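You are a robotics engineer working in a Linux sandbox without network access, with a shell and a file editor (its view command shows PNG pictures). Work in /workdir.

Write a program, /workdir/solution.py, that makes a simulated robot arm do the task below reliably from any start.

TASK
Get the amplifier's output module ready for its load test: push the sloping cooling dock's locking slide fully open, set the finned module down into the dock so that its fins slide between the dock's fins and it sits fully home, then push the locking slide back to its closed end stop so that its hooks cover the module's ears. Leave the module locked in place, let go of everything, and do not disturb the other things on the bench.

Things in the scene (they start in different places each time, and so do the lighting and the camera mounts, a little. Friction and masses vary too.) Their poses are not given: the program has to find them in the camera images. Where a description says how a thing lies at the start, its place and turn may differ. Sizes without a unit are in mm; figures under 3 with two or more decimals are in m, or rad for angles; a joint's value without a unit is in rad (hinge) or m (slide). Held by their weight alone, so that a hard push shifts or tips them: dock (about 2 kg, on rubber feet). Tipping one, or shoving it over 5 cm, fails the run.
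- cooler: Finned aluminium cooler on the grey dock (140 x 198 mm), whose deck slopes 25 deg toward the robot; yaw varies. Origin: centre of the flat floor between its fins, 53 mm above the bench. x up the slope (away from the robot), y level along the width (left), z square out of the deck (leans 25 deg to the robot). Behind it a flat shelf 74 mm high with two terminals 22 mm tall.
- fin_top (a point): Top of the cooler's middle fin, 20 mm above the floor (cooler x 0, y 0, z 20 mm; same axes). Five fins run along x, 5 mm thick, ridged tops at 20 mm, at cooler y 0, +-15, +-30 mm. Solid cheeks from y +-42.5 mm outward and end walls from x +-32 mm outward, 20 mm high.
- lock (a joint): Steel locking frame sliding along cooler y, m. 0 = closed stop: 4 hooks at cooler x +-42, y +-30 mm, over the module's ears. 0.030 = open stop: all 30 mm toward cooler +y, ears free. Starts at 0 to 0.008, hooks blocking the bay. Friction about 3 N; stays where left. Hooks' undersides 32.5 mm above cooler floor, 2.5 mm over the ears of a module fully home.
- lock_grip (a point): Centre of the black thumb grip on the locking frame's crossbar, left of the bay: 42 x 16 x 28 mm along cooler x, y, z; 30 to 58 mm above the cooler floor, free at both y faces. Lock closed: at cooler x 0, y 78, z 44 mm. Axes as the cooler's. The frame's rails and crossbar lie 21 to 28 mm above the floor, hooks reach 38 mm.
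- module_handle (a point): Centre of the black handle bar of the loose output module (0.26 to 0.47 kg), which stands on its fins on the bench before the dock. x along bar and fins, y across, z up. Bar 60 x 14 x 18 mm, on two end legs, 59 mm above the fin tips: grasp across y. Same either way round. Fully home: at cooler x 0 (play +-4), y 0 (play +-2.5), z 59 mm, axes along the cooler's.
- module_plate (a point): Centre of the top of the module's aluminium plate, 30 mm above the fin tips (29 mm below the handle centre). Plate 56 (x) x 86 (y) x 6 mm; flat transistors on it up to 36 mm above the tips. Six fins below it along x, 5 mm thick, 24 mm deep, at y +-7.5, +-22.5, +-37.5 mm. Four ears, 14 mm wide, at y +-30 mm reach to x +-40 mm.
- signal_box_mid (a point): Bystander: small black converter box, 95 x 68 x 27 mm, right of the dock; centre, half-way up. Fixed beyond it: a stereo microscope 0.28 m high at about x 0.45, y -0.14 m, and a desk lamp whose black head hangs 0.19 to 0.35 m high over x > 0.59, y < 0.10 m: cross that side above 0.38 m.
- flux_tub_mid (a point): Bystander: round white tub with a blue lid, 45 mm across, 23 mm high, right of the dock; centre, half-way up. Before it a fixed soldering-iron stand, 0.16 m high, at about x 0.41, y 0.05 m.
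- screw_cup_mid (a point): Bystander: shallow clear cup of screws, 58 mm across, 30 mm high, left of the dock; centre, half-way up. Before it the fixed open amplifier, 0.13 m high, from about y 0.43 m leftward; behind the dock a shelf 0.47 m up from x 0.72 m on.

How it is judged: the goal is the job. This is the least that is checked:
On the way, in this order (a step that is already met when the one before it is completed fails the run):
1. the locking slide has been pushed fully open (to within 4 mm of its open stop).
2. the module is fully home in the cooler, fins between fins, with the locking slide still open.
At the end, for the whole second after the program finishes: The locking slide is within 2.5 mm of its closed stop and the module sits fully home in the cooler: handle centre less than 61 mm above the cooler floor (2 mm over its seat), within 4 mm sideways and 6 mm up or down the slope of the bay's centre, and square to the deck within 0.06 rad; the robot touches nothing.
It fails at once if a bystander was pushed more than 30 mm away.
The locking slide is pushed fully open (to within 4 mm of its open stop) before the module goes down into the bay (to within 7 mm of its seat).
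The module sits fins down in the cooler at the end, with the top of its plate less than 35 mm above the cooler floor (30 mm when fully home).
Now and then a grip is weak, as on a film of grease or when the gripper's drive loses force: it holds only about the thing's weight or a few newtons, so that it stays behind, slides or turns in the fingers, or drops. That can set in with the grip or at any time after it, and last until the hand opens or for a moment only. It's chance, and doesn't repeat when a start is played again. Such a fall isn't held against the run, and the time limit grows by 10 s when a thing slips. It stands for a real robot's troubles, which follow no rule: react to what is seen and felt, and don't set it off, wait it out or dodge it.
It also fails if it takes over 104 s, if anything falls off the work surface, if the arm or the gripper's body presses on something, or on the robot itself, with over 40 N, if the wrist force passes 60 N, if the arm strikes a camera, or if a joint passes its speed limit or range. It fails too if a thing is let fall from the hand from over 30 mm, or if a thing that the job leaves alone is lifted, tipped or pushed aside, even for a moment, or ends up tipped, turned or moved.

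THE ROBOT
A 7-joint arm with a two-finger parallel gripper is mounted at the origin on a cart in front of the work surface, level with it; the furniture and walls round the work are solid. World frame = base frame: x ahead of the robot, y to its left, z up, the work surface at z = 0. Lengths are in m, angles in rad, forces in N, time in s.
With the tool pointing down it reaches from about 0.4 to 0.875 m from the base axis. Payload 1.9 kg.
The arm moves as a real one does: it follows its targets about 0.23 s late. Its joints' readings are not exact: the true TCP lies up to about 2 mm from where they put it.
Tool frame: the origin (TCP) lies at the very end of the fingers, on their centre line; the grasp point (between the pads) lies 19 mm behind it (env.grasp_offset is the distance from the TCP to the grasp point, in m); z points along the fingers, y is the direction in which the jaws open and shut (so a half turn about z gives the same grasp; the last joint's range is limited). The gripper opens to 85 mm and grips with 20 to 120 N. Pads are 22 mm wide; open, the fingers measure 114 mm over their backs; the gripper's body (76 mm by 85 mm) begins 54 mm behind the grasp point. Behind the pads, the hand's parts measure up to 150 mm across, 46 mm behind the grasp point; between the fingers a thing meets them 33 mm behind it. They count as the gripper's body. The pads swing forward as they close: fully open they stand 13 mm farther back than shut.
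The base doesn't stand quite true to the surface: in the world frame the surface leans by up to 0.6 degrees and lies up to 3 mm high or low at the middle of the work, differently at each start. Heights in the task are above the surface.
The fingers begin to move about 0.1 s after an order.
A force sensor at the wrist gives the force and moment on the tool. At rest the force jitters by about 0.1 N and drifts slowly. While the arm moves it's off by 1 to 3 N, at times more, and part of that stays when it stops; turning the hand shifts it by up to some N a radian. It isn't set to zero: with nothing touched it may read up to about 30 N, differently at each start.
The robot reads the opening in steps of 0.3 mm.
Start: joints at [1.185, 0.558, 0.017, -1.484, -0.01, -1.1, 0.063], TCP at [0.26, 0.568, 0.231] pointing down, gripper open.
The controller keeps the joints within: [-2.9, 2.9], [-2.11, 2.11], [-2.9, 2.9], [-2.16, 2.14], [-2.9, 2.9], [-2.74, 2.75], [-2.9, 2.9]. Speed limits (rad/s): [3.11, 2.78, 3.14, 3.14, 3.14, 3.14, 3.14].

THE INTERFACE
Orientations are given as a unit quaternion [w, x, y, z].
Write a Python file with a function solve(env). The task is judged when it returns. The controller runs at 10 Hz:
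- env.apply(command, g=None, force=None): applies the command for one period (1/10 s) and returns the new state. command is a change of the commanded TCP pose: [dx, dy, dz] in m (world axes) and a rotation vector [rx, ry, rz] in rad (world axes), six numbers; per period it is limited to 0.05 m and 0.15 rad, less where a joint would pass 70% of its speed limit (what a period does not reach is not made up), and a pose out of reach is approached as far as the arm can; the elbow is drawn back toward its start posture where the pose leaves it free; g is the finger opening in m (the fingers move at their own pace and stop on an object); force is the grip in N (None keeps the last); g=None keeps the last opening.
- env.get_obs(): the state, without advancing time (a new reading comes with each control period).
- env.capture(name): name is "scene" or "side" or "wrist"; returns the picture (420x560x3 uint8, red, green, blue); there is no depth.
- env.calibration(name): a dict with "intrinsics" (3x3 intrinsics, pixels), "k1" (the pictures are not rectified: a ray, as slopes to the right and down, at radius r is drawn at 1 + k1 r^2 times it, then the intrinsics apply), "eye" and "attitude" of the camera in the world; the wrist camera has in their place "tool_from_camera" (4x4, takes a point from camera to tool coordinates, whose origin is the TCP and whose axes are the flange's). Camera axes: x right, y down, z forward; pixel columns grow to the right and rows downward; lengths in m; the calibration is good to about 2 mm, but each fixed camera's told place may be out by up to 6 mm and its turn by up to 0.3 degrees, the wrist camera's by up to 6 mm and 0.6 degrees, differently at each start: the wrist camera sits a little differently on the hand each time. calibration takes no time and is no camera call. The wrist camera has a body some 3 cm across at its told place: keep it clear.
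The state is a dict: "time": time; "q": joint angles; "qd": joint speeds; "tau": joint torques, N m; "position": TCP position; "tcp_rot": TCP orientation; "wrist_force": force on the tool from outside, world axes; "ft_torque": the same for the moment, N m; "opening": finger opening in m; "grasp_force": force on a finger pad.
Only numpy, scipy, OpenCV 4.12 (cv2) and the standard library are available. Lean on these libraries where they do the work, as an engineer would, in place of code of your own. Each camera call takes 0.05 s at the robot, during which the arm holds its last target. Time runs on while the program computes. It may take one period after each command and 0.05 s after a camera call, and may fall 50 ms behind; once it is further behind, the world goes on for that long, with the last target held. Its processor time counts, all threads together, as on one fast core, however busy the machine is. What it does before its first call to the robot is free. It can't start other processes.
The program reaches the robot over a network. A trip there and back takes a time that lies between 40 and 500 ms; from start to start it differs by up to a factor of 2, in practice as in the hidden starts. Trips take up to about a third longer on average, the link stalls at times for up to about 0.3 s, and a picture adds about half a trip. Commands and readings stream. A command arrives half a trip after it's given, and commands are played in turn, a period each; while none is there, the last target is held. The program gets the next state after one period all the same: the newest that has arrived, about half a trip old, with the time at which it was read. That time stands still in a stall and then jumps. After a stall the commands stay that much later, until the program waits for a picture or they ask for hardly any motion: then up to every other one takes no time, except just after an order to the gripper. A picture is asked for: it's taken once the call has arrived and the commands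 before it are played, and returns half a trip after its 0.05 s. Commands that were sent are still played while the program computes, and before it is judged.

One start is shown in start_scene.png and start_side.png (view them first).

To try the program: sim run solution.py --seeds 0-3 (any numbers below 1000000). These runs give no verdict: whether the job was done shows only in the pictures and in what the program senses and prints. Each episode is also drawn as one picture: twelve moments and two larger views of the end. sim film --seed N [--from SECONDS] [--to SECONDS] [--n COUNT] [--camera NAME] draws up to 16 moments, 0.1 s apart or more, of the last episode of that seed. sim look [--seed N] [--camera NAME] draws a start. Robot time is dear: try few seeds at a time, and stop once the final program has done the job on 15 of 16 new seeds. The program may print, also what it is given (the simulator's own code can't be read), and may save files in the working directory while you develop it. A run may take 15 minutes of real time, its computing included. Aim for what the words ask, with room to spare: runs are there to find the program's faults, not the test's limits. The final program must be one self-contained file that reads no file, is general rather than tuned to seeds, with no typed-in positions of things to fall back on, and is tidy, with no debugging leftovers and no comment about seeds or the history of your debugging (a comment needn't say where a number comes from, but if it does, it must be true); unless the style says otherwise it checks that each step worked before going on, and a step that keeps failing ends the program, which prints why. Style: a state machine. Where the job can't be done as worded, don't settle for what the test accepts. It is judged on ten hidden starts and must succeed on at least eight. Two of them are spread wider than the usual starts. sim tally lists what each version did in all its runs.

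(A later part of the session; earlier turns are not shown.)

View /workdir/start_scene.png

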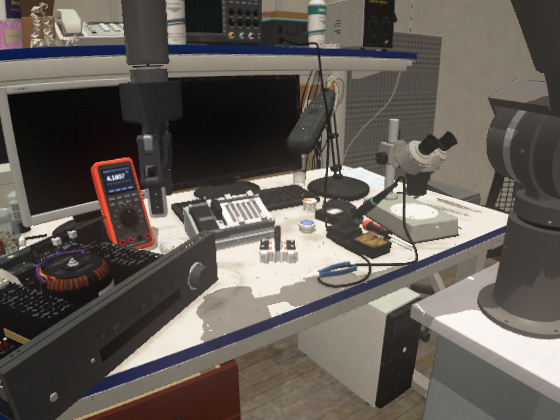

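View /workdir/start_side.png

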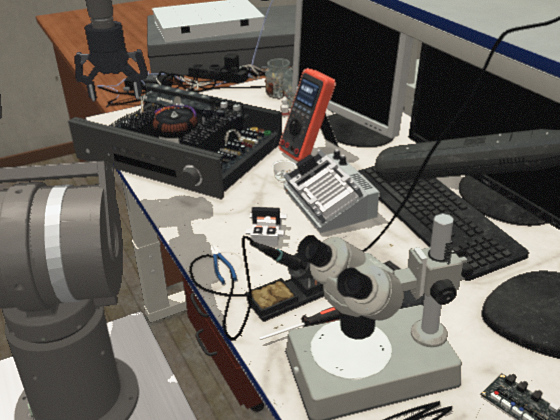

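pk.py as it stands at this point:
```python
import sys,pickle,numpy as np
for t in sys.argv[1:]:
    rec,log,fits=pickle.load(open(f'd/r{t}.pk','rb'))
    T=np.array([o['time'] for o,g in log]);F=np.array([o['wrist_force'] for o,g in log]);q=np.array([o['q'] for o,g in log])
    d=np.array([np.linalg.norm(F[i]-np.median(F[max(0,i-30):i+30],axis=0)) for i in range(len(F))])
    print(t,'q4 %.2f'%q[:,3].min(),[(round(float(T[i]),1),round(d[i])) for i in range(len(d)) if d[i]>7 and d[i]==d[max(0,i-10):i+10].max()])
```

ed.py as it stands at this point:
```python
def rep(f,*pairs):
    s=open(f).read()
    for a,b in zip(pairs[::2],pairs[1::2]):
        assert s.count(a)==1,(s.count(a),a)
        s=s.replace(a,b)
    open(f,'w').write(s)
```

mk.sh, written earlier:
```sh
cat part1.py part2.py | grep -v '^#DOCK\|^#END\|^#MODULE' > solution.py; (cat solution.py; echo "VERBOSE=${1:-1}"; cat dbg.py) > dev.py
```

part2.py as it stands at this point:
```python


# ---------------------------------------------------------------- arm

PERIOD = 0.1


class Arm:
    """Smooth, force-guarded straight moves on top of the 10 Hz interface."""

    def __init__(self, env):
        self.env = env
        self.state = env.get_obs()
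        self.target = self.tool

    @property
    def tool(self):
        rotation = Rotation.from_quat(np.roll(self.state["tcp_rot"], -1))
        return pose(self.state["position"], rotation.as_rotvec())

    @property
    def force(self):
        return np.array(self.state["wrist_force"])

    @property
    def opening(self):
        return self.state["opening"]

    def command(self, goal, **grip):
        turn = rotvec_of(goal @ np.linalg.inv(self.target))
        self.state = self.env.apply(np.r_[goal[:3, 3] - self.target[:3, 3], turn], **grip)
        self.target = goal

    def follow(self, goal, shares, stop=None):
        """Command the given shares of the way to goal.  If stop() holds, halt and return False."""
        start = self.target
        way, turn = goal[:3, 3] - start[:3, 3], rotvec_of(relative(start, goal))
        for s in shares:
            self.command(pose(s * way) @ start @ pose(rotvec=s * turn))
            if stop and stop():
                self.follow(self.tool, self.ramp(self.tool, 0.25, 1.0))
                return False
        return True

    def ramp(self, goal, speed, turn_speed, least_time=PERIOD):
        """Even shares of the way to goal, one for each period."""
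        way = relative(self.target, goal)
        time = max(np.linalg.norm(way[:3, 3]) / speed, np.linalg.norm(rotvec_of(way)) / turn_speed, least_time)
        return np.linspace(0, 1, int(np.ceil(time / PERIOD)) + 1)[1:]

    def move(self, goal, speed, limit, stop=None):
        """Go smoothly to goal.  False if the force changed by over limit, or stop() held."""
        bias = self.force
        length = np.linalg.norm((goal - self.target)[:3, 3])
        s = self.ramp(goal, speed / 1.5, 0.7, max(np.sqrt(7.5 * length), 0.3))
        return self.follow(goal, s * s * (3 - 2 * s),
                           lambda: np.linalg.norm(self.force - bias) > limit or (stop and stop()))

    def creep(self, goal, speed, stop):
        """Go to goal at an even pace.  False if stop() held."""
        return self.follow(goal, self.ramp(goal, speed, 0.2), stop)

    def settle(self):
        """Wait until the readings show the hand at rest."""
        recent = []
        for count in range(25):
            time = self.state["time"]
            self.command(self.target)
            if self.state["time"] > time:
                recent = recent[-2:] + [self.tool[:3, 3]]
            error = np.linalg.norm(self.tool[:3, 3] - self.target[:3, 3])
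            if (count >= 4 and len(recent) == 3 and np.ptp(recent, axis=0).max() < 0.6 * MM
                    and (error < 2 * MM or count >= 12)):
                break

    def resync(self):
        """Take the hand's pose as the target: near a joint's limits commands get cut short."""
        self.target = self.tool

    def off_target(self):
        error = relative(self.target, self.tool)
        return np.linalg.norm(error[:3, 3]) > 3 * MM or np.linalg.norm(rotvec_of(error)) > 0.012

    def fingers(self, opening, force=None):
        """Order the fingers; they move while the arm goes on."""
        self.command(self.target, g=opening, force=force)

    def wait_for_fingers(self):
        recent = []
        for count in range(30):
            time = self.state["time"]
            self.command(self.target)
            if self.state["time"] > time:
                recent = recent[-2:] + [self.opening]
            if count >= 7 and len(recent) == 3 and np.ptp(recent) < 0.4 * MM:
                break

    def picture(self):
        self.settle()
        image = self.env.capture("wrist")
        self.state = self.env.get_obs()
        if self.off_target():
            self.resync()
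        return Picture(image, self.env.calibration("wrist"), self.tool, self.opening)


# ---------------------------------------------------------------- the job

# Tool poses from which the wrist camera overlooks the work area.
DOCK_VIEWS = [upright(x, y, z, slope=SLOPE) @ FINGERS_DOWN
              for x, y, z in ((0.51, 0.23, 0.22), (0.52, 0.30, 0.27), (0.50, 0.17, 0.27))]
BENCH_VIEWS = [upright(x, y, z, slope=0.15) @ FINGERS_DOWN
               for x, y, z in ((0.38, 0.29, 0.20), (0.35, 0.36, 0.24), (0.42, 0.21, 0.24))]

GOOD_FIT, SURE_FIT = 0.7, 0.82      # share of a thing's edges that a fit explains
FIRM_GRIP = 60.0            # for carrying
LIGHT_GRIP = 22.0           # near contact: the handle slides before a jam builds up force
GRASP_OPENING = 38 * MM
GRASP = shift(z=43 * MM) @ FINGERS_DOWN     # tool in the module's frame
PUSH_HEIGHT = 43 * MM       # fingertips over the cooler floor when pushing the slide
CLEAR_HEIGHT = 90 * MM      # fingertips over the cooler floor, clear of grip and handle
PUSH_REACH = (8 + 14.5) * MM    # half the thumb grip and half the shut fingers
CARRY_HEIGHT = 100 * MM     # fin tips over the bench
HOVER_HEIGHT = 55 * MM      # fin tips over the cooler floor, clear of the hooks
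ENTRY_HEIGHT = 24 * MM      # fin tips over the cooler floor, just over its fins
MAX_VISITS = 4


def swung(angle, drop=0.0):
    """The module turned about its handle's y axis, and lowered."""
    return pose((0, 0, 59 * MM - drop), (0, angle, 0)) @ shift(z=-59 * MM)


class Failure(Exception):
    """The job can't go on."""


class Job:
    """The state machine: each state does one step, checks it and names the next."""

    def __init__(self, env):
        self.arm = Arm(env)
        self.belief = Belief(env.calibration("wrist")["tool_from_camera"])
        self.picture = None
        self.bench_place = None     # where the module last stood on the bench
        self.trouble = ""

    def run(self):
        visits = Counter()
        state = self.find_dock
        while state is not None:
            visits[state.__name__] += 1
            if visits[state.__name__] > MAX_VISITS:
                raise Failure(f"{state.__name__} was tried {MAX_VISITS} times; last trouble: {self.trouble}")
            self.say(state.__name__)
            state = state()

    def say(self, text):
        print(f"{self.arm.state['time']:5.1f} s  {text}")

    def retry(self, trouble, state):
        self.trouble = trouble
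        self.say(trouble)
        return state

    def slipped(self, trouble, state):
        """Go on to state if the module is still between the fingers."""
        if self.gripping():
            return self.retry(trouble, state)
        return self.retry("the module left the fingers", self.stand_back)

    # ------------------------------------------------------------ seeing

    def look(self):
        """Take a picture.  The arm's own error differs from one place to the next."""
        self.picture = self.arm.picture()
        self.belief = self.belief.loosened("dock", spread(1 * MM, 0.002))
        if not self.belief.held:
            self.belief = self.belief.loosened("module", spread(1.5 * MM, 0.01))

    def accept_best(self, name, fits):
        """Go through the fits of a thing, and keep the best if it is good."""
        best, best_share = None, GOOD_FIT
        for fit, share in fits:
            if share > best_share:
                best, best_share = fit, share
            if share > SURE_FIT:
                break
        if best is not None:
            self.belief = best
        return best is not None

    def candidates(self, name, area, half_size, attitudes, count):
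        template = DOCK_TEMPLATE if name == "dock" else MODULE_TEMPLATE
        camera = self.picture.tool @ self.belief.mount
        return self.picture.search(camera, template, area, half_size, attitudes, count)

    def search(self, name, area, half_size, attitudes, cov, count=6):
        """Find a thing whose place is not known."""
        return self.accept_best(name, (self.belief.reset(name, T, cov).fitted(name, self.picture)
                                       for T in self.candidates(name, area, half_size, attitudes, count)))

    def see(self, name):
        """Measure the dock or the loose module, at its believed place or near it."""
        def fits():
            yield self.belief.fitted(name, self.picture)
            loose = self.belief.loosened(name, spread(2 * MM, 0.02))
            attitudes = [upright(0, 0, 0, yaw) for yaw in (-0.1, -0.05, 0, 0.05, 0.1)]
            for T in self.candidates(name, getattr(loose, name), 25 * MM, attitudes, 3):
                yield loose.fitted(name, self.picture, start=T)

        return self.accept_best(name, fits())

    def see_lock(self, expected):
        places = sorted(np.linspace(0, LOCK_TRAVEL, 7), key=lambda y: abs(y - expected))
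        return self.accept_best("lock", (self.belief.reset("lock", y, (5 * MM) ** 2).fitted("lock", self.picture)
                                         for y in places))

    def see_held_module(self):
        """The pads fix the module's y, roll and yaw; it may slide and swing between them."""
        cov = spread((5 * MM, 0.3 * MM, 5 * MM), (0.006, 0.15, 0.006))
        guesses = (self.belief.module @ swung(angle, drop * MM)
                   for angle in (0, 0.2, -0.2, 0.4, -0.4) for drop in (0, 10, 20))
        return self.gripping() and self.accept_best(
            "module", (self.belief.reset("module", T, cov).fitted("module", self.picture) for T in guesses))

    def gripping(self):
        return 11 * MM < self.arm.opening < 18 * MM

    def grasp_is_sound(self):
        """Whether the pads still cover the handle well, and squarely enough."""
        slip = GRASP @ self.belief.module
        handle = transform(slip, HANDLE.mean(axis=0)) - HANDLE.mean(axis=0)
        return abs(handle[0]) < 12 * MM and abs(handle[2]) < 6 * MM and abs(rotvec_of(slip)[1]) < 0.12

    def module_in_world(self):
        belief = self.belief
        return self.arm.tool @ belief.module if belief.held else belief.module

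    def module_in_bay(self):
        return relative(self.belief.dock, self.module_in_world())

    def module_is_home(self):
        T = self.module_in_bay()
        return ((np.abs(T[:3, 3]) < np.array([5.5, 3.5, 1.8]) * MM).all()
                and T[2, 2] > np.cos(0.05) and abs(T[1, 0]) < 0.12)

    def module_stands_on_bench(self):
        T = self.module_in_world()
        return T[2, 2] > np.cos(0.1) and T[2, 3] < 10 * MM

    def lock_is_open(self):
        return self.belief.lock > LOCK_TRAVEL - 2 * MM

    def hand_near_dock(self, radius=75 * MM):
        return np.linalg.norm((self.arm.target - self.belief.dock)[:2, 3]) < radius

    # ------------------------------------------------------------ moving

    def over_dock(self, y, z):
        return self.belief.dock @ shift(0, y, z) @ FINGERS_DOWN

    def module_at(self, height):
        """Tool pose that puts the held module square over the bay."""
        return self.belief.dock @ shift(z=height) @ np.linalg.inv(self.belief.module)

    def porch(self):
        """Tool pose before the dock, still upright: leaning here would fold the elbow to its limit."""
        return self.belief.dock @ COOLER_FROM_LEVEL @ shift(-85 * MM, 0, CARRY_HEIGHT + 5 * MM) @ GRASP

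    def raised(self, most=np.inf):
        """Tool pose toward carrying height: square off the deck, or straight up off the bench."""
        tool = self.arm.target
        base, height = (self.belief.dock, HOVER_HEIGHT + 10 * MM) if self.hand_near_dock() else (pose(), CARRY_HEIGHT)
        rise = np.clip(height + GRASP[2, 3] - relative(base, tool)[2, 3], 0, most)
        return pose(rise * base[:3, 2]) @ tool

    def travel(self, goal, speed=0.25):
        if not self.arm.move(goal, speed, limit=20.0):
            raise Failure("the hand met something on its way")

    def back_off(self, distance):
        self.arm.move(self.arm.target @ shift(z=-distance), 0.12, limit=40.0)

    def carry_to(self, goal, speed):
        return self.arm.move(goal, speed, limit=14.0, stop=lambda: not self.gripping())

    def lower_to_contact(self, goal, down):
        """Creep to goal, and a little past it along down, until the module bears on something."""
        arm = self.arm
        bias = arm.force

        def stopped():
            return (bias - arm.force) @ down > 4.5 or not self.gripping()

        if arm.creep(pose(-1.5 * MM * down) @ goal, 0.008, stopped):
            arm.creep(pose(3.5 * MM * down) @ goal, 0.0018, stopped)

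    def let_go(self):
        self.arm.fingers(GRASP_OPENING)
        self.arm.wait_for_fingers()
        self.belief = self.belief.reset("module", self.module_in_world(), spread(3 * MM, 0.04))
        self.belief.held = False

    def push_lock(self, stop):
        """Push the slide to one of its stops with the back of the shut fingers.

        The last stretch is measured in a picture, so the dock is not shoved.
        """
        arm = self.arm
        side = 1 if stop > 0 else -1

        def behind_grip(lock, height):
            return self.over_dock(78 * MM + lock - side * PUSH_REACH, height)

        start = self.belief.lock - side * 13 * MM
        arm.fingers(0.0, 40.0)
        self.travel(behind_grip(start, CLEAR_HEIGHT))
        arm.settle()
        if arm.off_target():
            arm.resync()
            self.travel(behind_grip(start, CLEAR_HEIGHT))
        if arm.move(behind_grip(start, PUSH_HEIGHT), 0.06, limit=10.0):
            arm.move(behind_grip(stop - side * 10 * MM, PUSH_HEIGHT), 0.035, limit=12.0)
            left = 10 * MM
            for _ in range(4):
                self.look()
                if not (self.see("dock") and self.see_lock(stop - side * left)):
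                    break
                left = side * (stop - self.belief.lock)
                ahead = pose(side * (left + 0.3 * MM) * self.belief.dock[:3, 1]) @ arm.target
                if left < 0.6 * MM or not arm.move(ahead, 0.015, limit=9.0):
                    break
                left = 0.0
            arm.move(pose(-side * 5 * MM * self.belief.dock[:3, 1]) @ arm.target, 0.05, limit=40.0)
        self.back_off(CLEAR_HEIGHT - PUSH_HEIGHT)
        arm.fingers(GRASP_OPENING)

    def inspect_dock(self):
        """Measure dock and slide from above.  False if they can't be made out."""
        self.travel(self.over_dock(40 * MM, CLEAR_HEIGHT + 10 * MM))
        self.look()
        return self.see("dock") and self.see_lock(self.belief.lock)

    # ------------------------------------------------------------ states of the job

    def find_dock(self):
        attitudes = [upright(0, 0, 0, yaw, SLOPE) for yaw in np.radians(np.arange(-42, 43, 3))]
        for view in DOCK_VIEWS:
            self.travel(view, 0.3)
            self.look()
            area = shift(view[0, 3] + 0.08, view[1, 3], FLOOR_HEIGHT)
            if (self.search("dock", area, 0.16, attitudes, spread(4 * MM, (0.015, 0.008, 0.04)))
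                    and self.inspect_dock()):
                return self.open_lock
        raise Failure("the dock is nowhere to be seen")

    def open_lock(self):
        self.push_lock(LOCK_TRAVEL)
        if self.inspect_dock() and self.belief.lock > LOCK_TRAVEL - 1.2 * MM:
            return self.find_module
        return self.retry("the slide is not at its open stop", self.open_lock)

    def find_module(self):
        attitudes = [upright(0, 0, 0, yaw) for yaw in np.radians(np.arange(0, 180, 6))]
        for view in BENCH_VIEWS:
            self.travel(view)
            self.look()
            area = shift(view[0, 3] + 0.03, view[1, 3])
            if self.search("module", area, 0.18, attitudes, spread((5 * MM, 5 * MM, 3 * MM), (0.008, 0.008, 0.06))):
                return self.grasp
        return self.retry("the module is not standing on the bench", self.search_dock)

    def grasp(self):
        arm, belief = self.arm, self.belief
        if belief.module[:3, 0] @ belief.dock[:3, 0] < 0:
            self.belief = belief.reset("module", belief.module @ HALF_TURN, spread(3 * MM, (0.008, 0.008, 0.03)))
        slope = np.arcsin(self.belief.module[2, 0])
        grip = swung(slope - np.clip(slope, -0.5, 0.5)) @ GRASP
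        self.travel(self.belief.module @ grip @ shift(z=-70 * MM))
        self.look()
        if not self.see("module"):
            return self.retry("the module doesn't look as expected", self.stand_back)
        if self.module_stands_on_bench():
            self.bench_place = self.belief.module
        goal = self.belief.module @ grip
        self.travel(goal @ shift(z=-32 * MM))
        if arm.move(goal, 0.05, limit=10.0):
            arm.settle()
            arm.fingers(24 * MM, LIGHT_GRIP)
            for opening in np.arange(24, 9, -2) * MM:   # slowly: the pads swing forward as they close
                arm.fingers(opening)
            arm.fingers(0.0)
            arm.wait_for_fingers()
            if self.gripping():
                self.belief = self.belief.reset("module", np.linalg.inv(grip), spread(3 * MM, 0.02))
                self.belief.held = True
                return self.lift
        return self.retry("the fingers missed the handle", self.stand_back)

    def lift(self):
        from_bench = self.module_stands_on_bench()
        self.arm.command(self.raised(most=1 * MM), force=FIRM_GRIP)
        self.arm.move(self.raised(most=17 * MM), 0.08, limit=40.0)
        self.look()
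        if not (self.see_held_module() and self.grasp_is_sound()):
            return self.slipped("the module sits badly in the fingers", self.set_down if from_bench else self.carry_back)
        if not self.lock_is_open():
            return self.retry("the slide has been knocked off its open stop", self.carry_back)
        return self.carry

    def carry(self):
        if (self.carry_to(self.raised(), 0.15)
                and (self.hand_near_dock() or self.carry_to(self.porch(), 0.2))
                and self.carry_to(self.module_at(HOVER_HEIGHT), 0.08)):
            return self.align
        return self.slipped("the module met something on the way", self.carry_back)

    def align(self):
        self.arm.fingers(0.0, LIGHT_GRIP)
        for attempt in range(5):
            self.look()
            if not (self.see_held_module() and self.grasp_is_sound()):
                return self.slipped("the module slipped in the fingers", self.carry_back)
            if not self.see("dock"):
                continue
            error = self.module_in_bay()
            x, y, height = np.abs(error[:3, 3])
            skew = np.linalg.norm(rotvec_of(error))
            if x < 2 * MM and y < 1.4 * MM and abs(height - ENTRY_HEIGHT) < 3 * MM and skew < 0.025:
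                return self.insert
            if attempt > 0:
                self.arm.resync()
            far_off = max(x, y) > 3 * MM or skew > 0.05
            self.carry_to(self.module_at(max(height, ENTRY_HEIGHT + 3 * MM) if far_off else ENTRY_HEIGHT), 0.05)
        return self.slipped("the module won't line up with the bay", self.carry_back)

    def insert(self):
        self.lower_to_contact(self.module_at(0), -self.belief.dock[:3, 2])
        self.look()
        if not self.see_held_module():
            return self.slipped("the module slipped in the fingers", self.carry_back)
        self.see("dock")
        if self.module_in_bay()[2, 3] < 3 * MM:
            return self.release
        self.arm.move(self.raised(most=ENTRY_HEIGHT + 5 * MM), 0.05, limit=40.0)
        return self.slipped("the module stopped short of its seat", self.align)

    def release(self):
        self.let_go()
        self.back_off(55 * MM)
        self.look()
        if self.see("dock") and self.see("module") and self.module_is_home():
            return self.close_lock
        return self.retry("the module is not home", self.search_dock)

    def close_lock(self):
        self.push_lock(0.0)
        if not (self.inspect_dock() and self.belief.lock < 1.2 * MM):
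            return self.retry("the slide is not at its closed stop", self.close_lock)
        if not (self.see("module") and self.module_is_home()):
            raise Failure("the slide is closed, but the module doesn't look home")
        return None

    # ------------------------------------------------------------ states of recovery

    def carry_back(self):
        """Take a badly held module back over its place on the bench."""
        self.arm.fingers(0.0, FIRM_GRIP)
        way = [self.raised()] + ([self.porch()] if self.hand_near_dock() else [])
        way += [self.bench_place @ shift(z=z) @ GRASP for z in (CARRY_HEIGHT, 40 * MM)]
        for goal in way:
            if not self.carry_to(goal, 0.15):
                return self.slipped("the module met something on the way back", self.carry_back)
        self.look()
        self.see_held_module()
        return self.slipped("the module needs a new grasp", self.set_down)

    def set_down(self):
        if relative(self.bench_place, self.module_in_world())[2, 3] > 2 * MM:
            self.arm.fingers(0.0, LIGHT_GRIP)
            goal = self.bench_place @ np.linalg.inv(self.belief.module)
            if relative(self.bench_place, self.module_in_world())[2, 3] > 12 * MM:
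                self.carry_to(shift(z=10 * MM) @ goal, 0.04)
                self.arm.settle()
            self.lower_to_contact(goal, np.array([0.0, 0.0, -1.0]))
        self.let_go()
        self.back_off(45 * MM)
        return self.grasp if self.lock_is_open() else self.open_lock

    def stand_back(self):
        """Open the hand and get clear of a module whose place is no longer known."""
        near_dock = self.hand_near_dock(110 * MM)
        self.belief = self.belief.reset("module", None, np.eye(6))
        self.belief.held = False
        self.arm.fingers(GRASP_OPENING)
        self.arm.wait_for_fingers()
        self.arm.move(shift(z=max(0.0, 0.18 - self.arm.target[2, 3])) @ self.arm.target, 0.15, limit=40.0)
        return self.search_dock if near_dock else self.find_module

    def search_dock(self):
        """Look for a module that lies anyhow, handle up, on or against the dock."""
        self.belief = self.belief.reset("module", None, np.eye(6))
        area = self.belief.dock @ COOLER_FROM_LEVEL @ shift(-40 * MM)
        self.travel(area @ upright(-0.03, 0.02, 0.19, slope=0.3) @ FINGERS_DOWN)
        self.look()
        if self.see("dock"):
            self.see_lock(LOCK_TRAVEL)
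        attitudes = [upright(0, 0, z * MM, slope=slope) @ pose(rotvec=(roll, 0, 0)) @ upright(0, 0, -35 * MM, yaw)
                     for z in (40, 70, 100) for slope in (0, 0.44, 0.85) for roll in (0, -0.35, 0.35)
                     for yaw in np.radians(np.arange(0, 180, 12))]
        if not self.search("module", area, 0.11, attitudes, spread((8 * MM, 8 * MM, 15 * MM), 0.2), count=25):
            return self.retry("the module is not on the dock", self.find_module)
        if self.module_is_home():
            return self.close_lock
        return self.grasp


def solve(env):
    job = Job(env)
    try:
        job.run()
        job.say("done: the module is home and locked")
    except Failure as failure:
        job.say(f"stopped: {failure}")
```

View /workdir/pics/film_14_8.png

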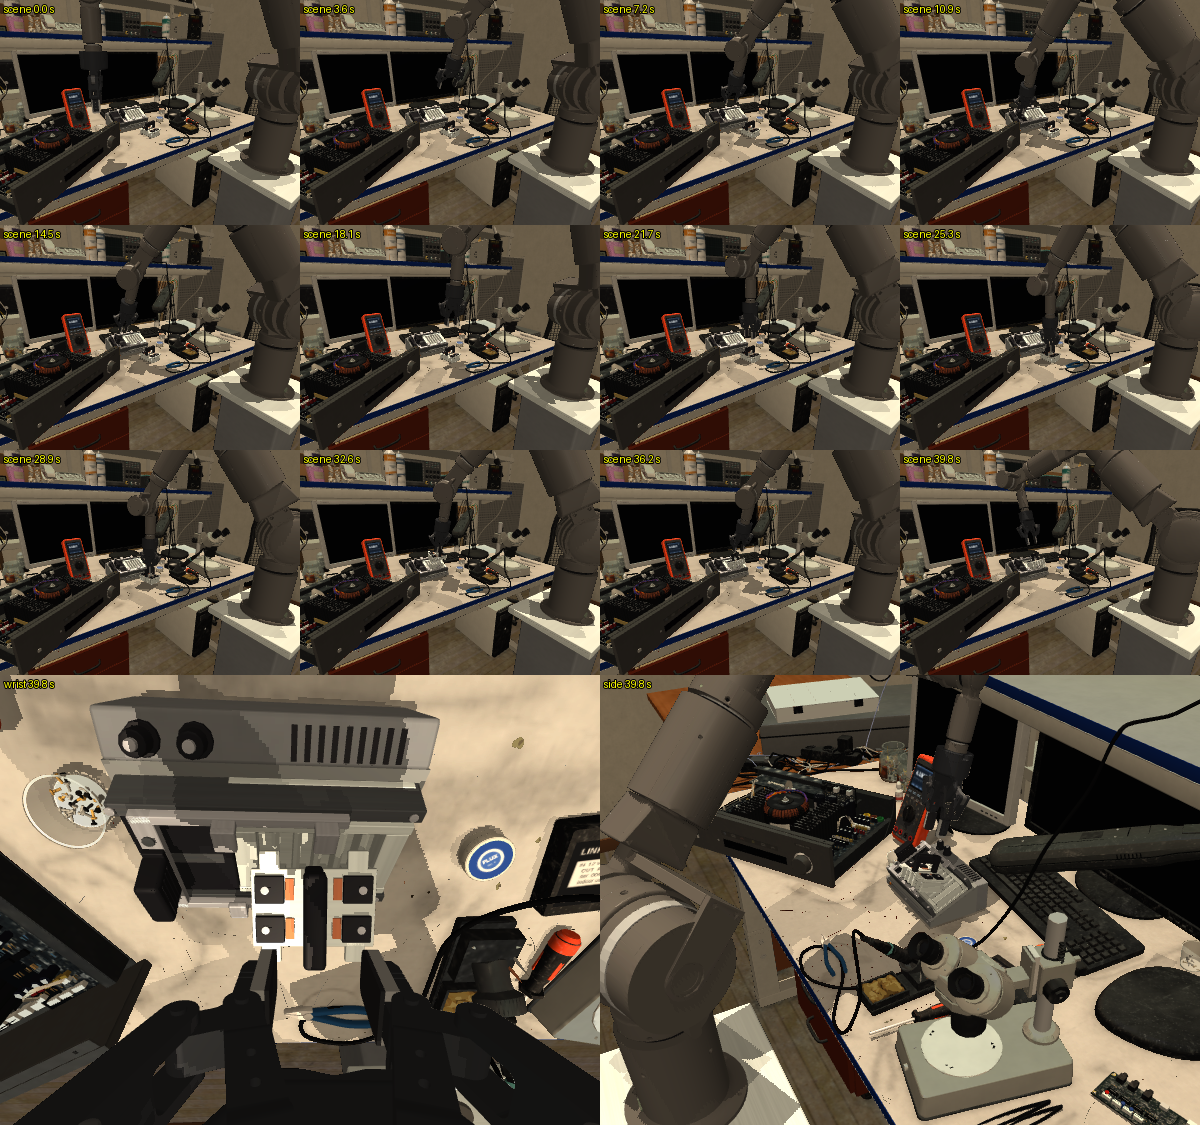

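```bash
cd /workdir; python3 pk.py 274025 259063; python3 - <<'E'
from ed import rep
rep('part2.py',
'''class Failure(Exception):''','''def clear_of_furniture(tool):
    """Whether the wrist keeps off the shelf, and the camera off the lamp, with the hand not leaning far."""
    wrist, camera = transform(tool, np.array([(0, 0, -0.32), (0.073, 0, -0.144)]))
    return wrist[0] < 0.65 and (camera[0] < 0.56 or camera[1] > 0.13) and -tool[2, 2] > np.cos(0.6)


class Failure(Exception):''',
'''        self.bench_place = None ''','''        self.grip = GRASP           # tool in the module's frame, as it was grasped
        self.bench_place = None ''',
'''        """Whether the pads still cover the handle well, and squarely enough."""
        slip = GRASP @ self.belief.module
        handle = transform(slip, HANDLE.mean(axis=0)) - HANDLE.mean(axis=0)
        return abs(handle[0]) < 12 * MM and abs(handle[2]) < 6 * MM and abs(rotvec_of(slip)[1]) < 0.12
''','''        """Whether the module sits as it was grasped, and squarely enough to be put in."""
        slip = self.grip @ self.belief.module
        x, _, z = np.abs(transform(slip, HANDLE.mean(axis=0)) - HANDLE.mean(axis=0))
        return (x < 12 * MM and z < 6 * MM and abs(rotvec_of(slip)[1]) < 0.12
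                and abs(rotvec_of(GRASP @ self.belief.module)[1]) < 0.27)
''',
'''        slope = np.arcsin(self.belief.module[2, 0])
        grip = swung(slope - np.clip(slope, -0.5, 0.5)) @ GRASP
        self.travel(self.belief.module @ grip @ shift(z=-70 * MM))
''','''        approach = shift(z=-65 * MM)
        grips = (swung(angle) @ GRASP for angle in sorted(0.04 * np.arange(-15, 16), key=abs))
        self.grip = next((g for g in grips if clear_of_furniture(self.belief.module @ g @ approach)), None)
        if self.grip is None:
            raise Failure("the module lies so that the hand can't get at its handle")
        self.travel(self.belief.module @ self.grip @ approach)
''',
'goal = self.belief.module @ grip','goal = self.belief.module @ self.grip','np.linalg.inv(grip)','np.linalg.inv(self.grip)',
'if attempt > 0:','if attempt > 1:')
E
sh mk.sh 1 "('align',2,.02,3)"; sim run dev.py --seeds 8 | grep -v ' lock \[' | tail -n +12; sh mk.sh 1 "('carry',17,.02,3)"; sim run dev.py --seeds 10 | grep -v ' lock \[';  sh mk.sh 1 "('carry',30,.0145,1)"; sim run dev.py --seeds 11 | grep -v ' lock \['
```

```text
274025 q4 -2.05 [(33.2, 8), (55.6, 13)]
259063 q4 -1.98 [(24.2, 32), (53.8, 13), (65.8, 8)]
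          #5 module [1.0] [449.13 244.51  -0.51] [ 0.16  0.1  99.8 ]
     18.5 s  grasp
          #6 module [1.0] [452.18 244.16   0.22] [ -0.1    0.36 -80.18]
     26.7 s  lift
          #7 module [0.99] [ 0.96  0.04 -0.86] [ 0.01 -1.09 -0.07]
     28.7 s  carry
     32.5 s  align
       INJECT 32.7083
     34.7 s  the module left the fingers
     34.7 s  stand_back
     36.2 s  search_dock
          #9 dock [0.77, 0.77, 0.77, 0.77] [597.3  251.74  53.96] yaw -0.4
          #9 module [1.0] [557.92 253.14  68.47] [-3.4  20.79  1.68] bay [-29.82   1.06  30.26] [-2.86 45.53  2.87]
     37.9 s  grasp
          #10 module [1.0] [558.14 252.82  68.66] [-3.85 20.85  1.68] bay [-29.66   0.75  30.41] [-3.3  45.6   2.95]
     44.5 s  lift
          #11 module [0.99] [-11.73  -0.01   1.14] [-0.02 11.07 -0.02] bay [-28.9    1.21  49.2 ] [-3.32 45.08  3.01]
     46.2 s  carry
     47.9 s  align
          #12 module [0.98] [-16.12   0.     0.16] [-0.05 14.39 -0.04] bay [-3.78  0.15 53.97] [-0.04  3.21 -0.05]
          #12 dock [0.93] [598.35 251.71  54.66] yaw -0.3 bay [-4.45  0.25 53.24] [-0.06  3.31 -0.12]
          #13 module [0.98] [-16.31   0.     0.29] [-0.06 14.41 -0.05] bay [-1.78 -2.91 53.5 ] [-0.31  0.06  0.01]
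          #13 dock [0.93] [597.83 250.87  54.19] yaw -0.3 bay [-1.03 -2.05 53.66] [-0.33  0.12  0.06]
          #14 module [0.98] [-16.32   0.02   0.23] [-0.04 14.43 -0.05] bay [ 1.88  2.88 23.57] [ 0.24 -0.07  0.03]
          #14 dock [0.93] [598.25 251.45  54.35] yaw -0.3 bay [ 1.45  2.31 23.6 ] [ 0.2  -0.05  0.04]
          #15 module [0.98] [-16.27   0.01   0.28] [-0.04 14.39 -0.05] bay [ 1.2   1.4  24.87] [ 0.18 -0.09 -0.06]
          #15 dock [0.93] [598.31 251.45  54.66] yaw -0.3 bay [ 1.02  1.43 24.61] [ 0.13 -0.07 -0.05]
          #16 module [0.98] [-16.23  -0.01   0.3 ] [-0.06 14.36 -0.04] bay [-0.7  -0.74 24.42] [-0.09 -0.03  0.04]
          #16 dock [0.93] [598.42 251.44  54.49] yaw -0.3 bay [-0.71 -0.71 24.62] [-0.11  0.02  0.02]
     56.8 s  insert
          #17 module [0.98] [-16.34  -0.23   0.1 ] [-0.18 14.24 -0.08] bay [-1.38 -2.88 17.87] [-0.34 -0.17 -0.01]
          #17 dock [0.91] [598.54 251.47  54.45] yaw -0.3 bay [-1.47 -2.85 17.96] [-0.36 -0.19 -0.01]
     59.7 s  the module stopped short of its seat
     59.7 s  align
          #18 module [0.98] [-16.29  -0.07   0.3 ] [-0.17 14.44 -0.02] bay [-2.94 -4.39 48.05] [-0.56  0.25 -0.01]
          #18 dock [0.92] [598.56 251.53  54.68] yaw -0.3 bay [-3.05 -4.47 47.84] [-0.58  0.24  0.02]
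          #19 module [0.98] [-16.26  -0.06   0.31] [-0.14 14.41 -0.04] bay [-1.6  -2.03 47.78] [-0.13  0.07 -0.09]
          #19 dock [0.94] [598.78 251.79  54.76] yaw -0.3 bay [-1.81 -2.28 47.81] [-0.13  0.11 -0.09]
          #20 module [0.98] [-16.28  -0.03   0.32] [-0.11 14.45 -0.04] bay [-0.64 -0.92 24.17] [-0.08  0.06  0.1 ]
          #20 dock [0.92] [598.54 251.48  54.4 ] yaw -0.3 bay [-0.27 -0.62 24.39] [-0.06  0.05  0.06]
     64.3 s  insert
          #21 module [0.98] [-16.56   0.1    0.3 ] [-0.02 14.68 -0.03] bay [-0.61 -1.2  -0.5 ] [-0.01  0.2   0.02]
          #21 dock [0.89] [598.48 251.42  54.42] yaw -0.3 bay [-0.55 -1.17 -0.54] [-0.02  0.21  0.03]
     69.7 s  release
          #22 dock [0.88] [598.59 251.39  54.63] yaw -0.3 bay [-0.8  -1.35 -0.74] [-0.02  0.21 -0.02]
          #22 module [1.0] [596.07 250.    52.61] [ -0.08 -24.84  -0.42] bay [-3.36 -1.4  -0.76] [-0.05  0.24 -0.13]
     72.5 s  close_lock
          #23 dock [0.94] [597.46 251.98  53.83] yaw -0.3 bay [-1.99 -2.01 -0.22] [-0.02  0.2  -0.11]
          #24 dock [0.96] [597.66 251.99  53.73] yaw -0.3 bay [-2.13 -2.02 -0.04] [ 0.03  0.2  -0.12]
          #25 dock [0.89] [597.9  251.54  54.11] yaw -0.2 bay [-2.52 -1.56 -0.29] [ 0.02  0.11 -0.2 ]
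          #25 module [0.99] [593.95 249.15  51.56] [  0.04 -24.58  -0.1 ] bay [-4.65 -2.4  -0.73] [0.22 0.31 0.05]
     83.5 s  done: the module is home and locked
    tag 271682
seed 8 drawn, picture: /workdir/pics/film_16_8.png
1 run
seed 10: ran (69.78 s, 0.97 s of it while the program computed)
  peaks (forces smoothed over 0.04 s; joint_speed as a share of its limit): {'wrist_N': 15.26, 'joint_speed': 0.34}
  printed:
      0.0 s  find_dock
          #0 dock [0.93] [573.6  214.45  52.3 ] yaw -6.7
          #1 dock [0.97] [573.99 213.56  52.11] yaw -6.6
      6.0 s  open_lock
          #2 dock [0.9] [573.77 213.22  51.98] yaw -6.6
          #3 dock [0.95] [573.33 213.35  51.65] yaw -6.6
          #4 dock [0.97] [573.49 214.11  51.91] yaw -6.7
     14.8 s  find_module
          #5 module [1.0] [404.41 314.23  -0.6 ] [  0.04  -0.07 127.8 ]
     17.3 s  grasp
          #6 module [1.0] [407.35 314.64  -0.15] [  0.09   0.19 -52.18]
     24.4 s  lift
          #7 module [1.0] [0.21 0.07 0.12] [ 0.03 -0.34  0.09]
     26.1 s  carry
       INJECT 27.7583
     28.4 s  the module met something on the way
     28.4 s  carry_back
     28.8 s  the module left the fingers
     28.8 s  stand_back
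     30.1 s  search_dock
          #8 dock [0.92] [572.13 211.01  51.64] yaw -6.9
          #8 module [0.0, 0.72, 0.0, 0.0, 0.0, 0.0, 0.0, 0.0, 0.0, 0.0, 0.0, 0.23, 0.0, 0.0, 0.0, 0.0, 0.0, 0.0, 0.0, 0.15, 0.0, 0.0, 0.3, 0.0, 0.0] [464.8  239.58  -2.62] [  0.78  -0.42 157.87]
     32.7 s  grasp
          #9 module [1.0] [464.35 239.51  -1.33] [  0.34   0.51 -22.08]
     39.2 s  lift
          #10 module [1.0] [ 0.54  0.   -0.4 ] [ 0.01 -0.93  0.06]
     40.8 s  carry
     43.1 s  align
          #11 module [1.0] [ 0.41  0.03 -0.39] [ 0.   -0.83  0.05] bay [ 0.24  0.28 55.64] [ 0.02 -0.01 -0.02]
          #11 dock [0.94] [573.46 211.36  52.45] yaw -6.9 bay [-1.12 -0.28 55.34] [ 0.05  0.04 -0.02]
          #12 module [1.0] [ 0.64  0.06 -0.26] [ 0.04 -1.23  0.08] bay [ 0.29  1.37 24.21] [ 0.15 -0.39  0.02]
          #12 dock [0.94] [572.49 210.69  51.69] yaw -6.9 bay [ 1.4   2.14 24.52] [ 0.14 -0.39  0.  ]
          #13 module [1.0] [ 0.25  0.03 -0.35] [ 0.01 -0.67  0.05] bay [ 0.26  0.33 24.7 ] [-0.04  0.42 -0.02]
          #13 dock [0.94] [572.48 210.59  51.91] yaw -6.9 bay [ 0.16  0.42 24.51] [ 0.01  0.36 -0.  ]
     47.9 s  insert
          #14 module [1.0] [ 0.34  0.08 -0.02] [ 0.03 -0.62  0.08] bay [2.19 0.6  0.61] [ 0.05 -0.2  -0.02]
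          #14 dock [0.91] [572.22 210.04  51.88] yaw -6.9 bay [2.37 1.16 0.54] [ 0.11 -0.2  -0.03]
     54.6 s  release
          #15 dock [0.93] [572.62 210.51  52.06] yaw -6.9 bay [1.3  0.12 0.19] [ 0.09 -0.14  0.01]
          #15 module [1.0] [570.31 211.41  50.09] [ -1.06 -24.76  -6.91] bay [-3.6   0.61 -0.9 ] [ 0.18 -0.04 -0.17]
     57.1 s  close_lock
          #16 dock [0.96] [572.4  210.61  51.45] yaw -6.9 bay [-2.56  0.52 -0.33] [ 0.15 -0.05 -0.21]
          #17 dock [0.97] [572.53 210.59  51.51] yaw -6.8 bay [-2.71  0.52 -0.32] [ 0.15 -0.02 -0.22]
          #18 dock [0.97] [572.42 208.58  51.72] yaw -6.6 bay [-2.91  2.57 -0.46] [ 0.14 -0.06 -0.43]
          #18 module [0.99] [568.59 208.42  49.39] [ -0.82 -24.68  -6.29] bay [-4.42 -0.59 -0.54] [ 0.49 -0.01  0.08]
     68.3 s  done: the module is home and locked
    tag 268720
seed 10 drawn, picture: /workdir/pics/film_17_10.png
1 run
seed 11: stopped at 104.01 s: out of time (104.01 s, 0.9 s of it while the program computed)
  peaks (forces smoothed over 0.04 s; joint_speed as a share of its limit): {'wrist_N': 33.93, 'joint_speed': 0.37}
  printed:
      0.0 s  find_dock
          #0 dock [0.87] [615.35 226.99  50.67] yaw -5.3
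          #1 dock [0.98] [615.74 228.66  50.44] yaw -5.2
      6.3 s  open_lock
          #2 dock [0.93] [615.62 228.8   50.61] yaw -5.1
          #3 dock [0.95] [615.15 228.91  50.19] yaw -5.1
          #4 dock [0.98] [615.21 228.94  50.2 ] yaw -5.2
     15.9 s  find_module
          #5 module [0.9] [477.   193.75  -2.85] [-0.1   0.1  -2.32]
     18.4 s  grasp
          #6 module [1.0] [478.69 193.81  -2.4 ] [-0.52  0.12 -2.21]
     24.7 s  lift
          #7 module [1.0] [ 0.55 -0.04 -0.12] [-0.05 -1.2   0.12]
     26.7 s  carry
     29.3 s  align
       INJECT 29.675
     31.0 s  the module left the fingers
     31.0 s  stand_back
     32.5 s  search_dock
          #9 dock [0.72, 0.75, 0.74, 0.25] [615.19 230.79  52.11] yaw -5.2
          #9 module [0.99] [575.19 232.32  66.36] [-11.37  16.94   3.35] bay [-30.47  -2.43  30.07] [-9.64 41.14 11.31]
     34.8 s  grasp
          #10 module [1.0] [575.2  232.31  67.63] [-11.73  17.06   3.48] bay [-30.49  -2.47  31.1 ] [-9.97 41.23 11.51]
     42.5 s  lift
          #11 module [0.99] [-7.85  0.15  3.24] [0.18 9.58 0.01] bay [-29.74  -2.97  50.18] [-9.92 41.78 11.44]
     44.7 s  the slide has been knocked off its open stop
     44.7 s  carry_back
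          #12 module [0.99] [-7.89  0.21  3.5 ] [ 0.26  9.7  -0.02]
     49.3 s  the module needs a new grasp
     49.3 s  set_down
     55.2 s  open_lock
          #13 dock [0.96] [615.64 230.81  51.44] yaw -5.1
          #14 dock [0.97] [615.53 231.18  51.38] yaw -5.1
          #15 dock [0.97] [615.55 231.11  51.51] yaw -5.1
          #16 dock [0.98] [615.81 230.87  51.5 ] yaw -5.2
     67.0 s  find_module
          #17 module [0.9] [478.   193.14  -2.57] [-0.   -0.03 -2.1 ]
     69.6 s  grasp
          #18 module [1.0] [479.23 193.6   -2.27] [-0.51 -0.01 -2.14]
     75.9 s  lift
          #19 module [1.0] [-0.05 -0.13  0.21] [-0.   -1.23  0.08]
     77.8 s  carry
     80.4 s  align
          #20 module [1.0] [-0.41 -0.15  0.15] [-0.05 -0.81  0.06] bay [ 0.7   0.3  54.98] [-0.06  0.35  0.09]
          #20 dock [0.94] [615.48 231.    51.51] yaw -5.4 bay [ 0.98  0.31 55.27] [-0.07  0.29  0.24]
          #21 module [1.0] [-0.18 -0.18  0.07] [-0.09 -1.24  0.08] bay [ 0.69  1.11 23.4 ] [ 0.07 -0.42  0.01]
          #21 dock [0.91] [615.84 231.31  51.73] yaw -5.3 bay [ 0.28  0.77 23.36] [ 0.09 -0.44 -0.07]
     83.8 s  insert
          #22 module [1.0] [-0.   -0.22  0.23] [-0.1  -1.19  0.08] bay [ 1.05  2.24 -0.22] [0.18 0.02 0.03]
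          #22 dock [0.89] [615.96 231.16  52.07] yaw -5.2 bay [ 0.78  2.39 -0.49] [ 0.22  0.03 -0.  ]
     88.9 s  release
          #23 dock [0.91] [615.92 230.78  52.19] yaw -5.2 bay [ 1.95  2.02 -0.81] [ 0.18 -0.1  -0.1 ]
          #23 module [1.0] [613.86 233.26  49.82] [ -1.61 -25.11  -5.16] bay [-3.76  2.29 -1.18] [ 0.08 -0.02  0.08]
     91.8 s  close_lock
          #24 dock [0.95] [615.69 231.27  51.97] yaw -5.2 bay [-2.75  1.82 -1.09] [ 0.03 -0.    0.12]
          #25 dock [0.96] [615.78 231.29  52.07] yaw -5.2 bay [-2.87  1.79 -1.14] [-0.01  0.03  0.1 ]
seed 11 drawn, picture: /workdir/pics/film_18_11.png
1 run
```

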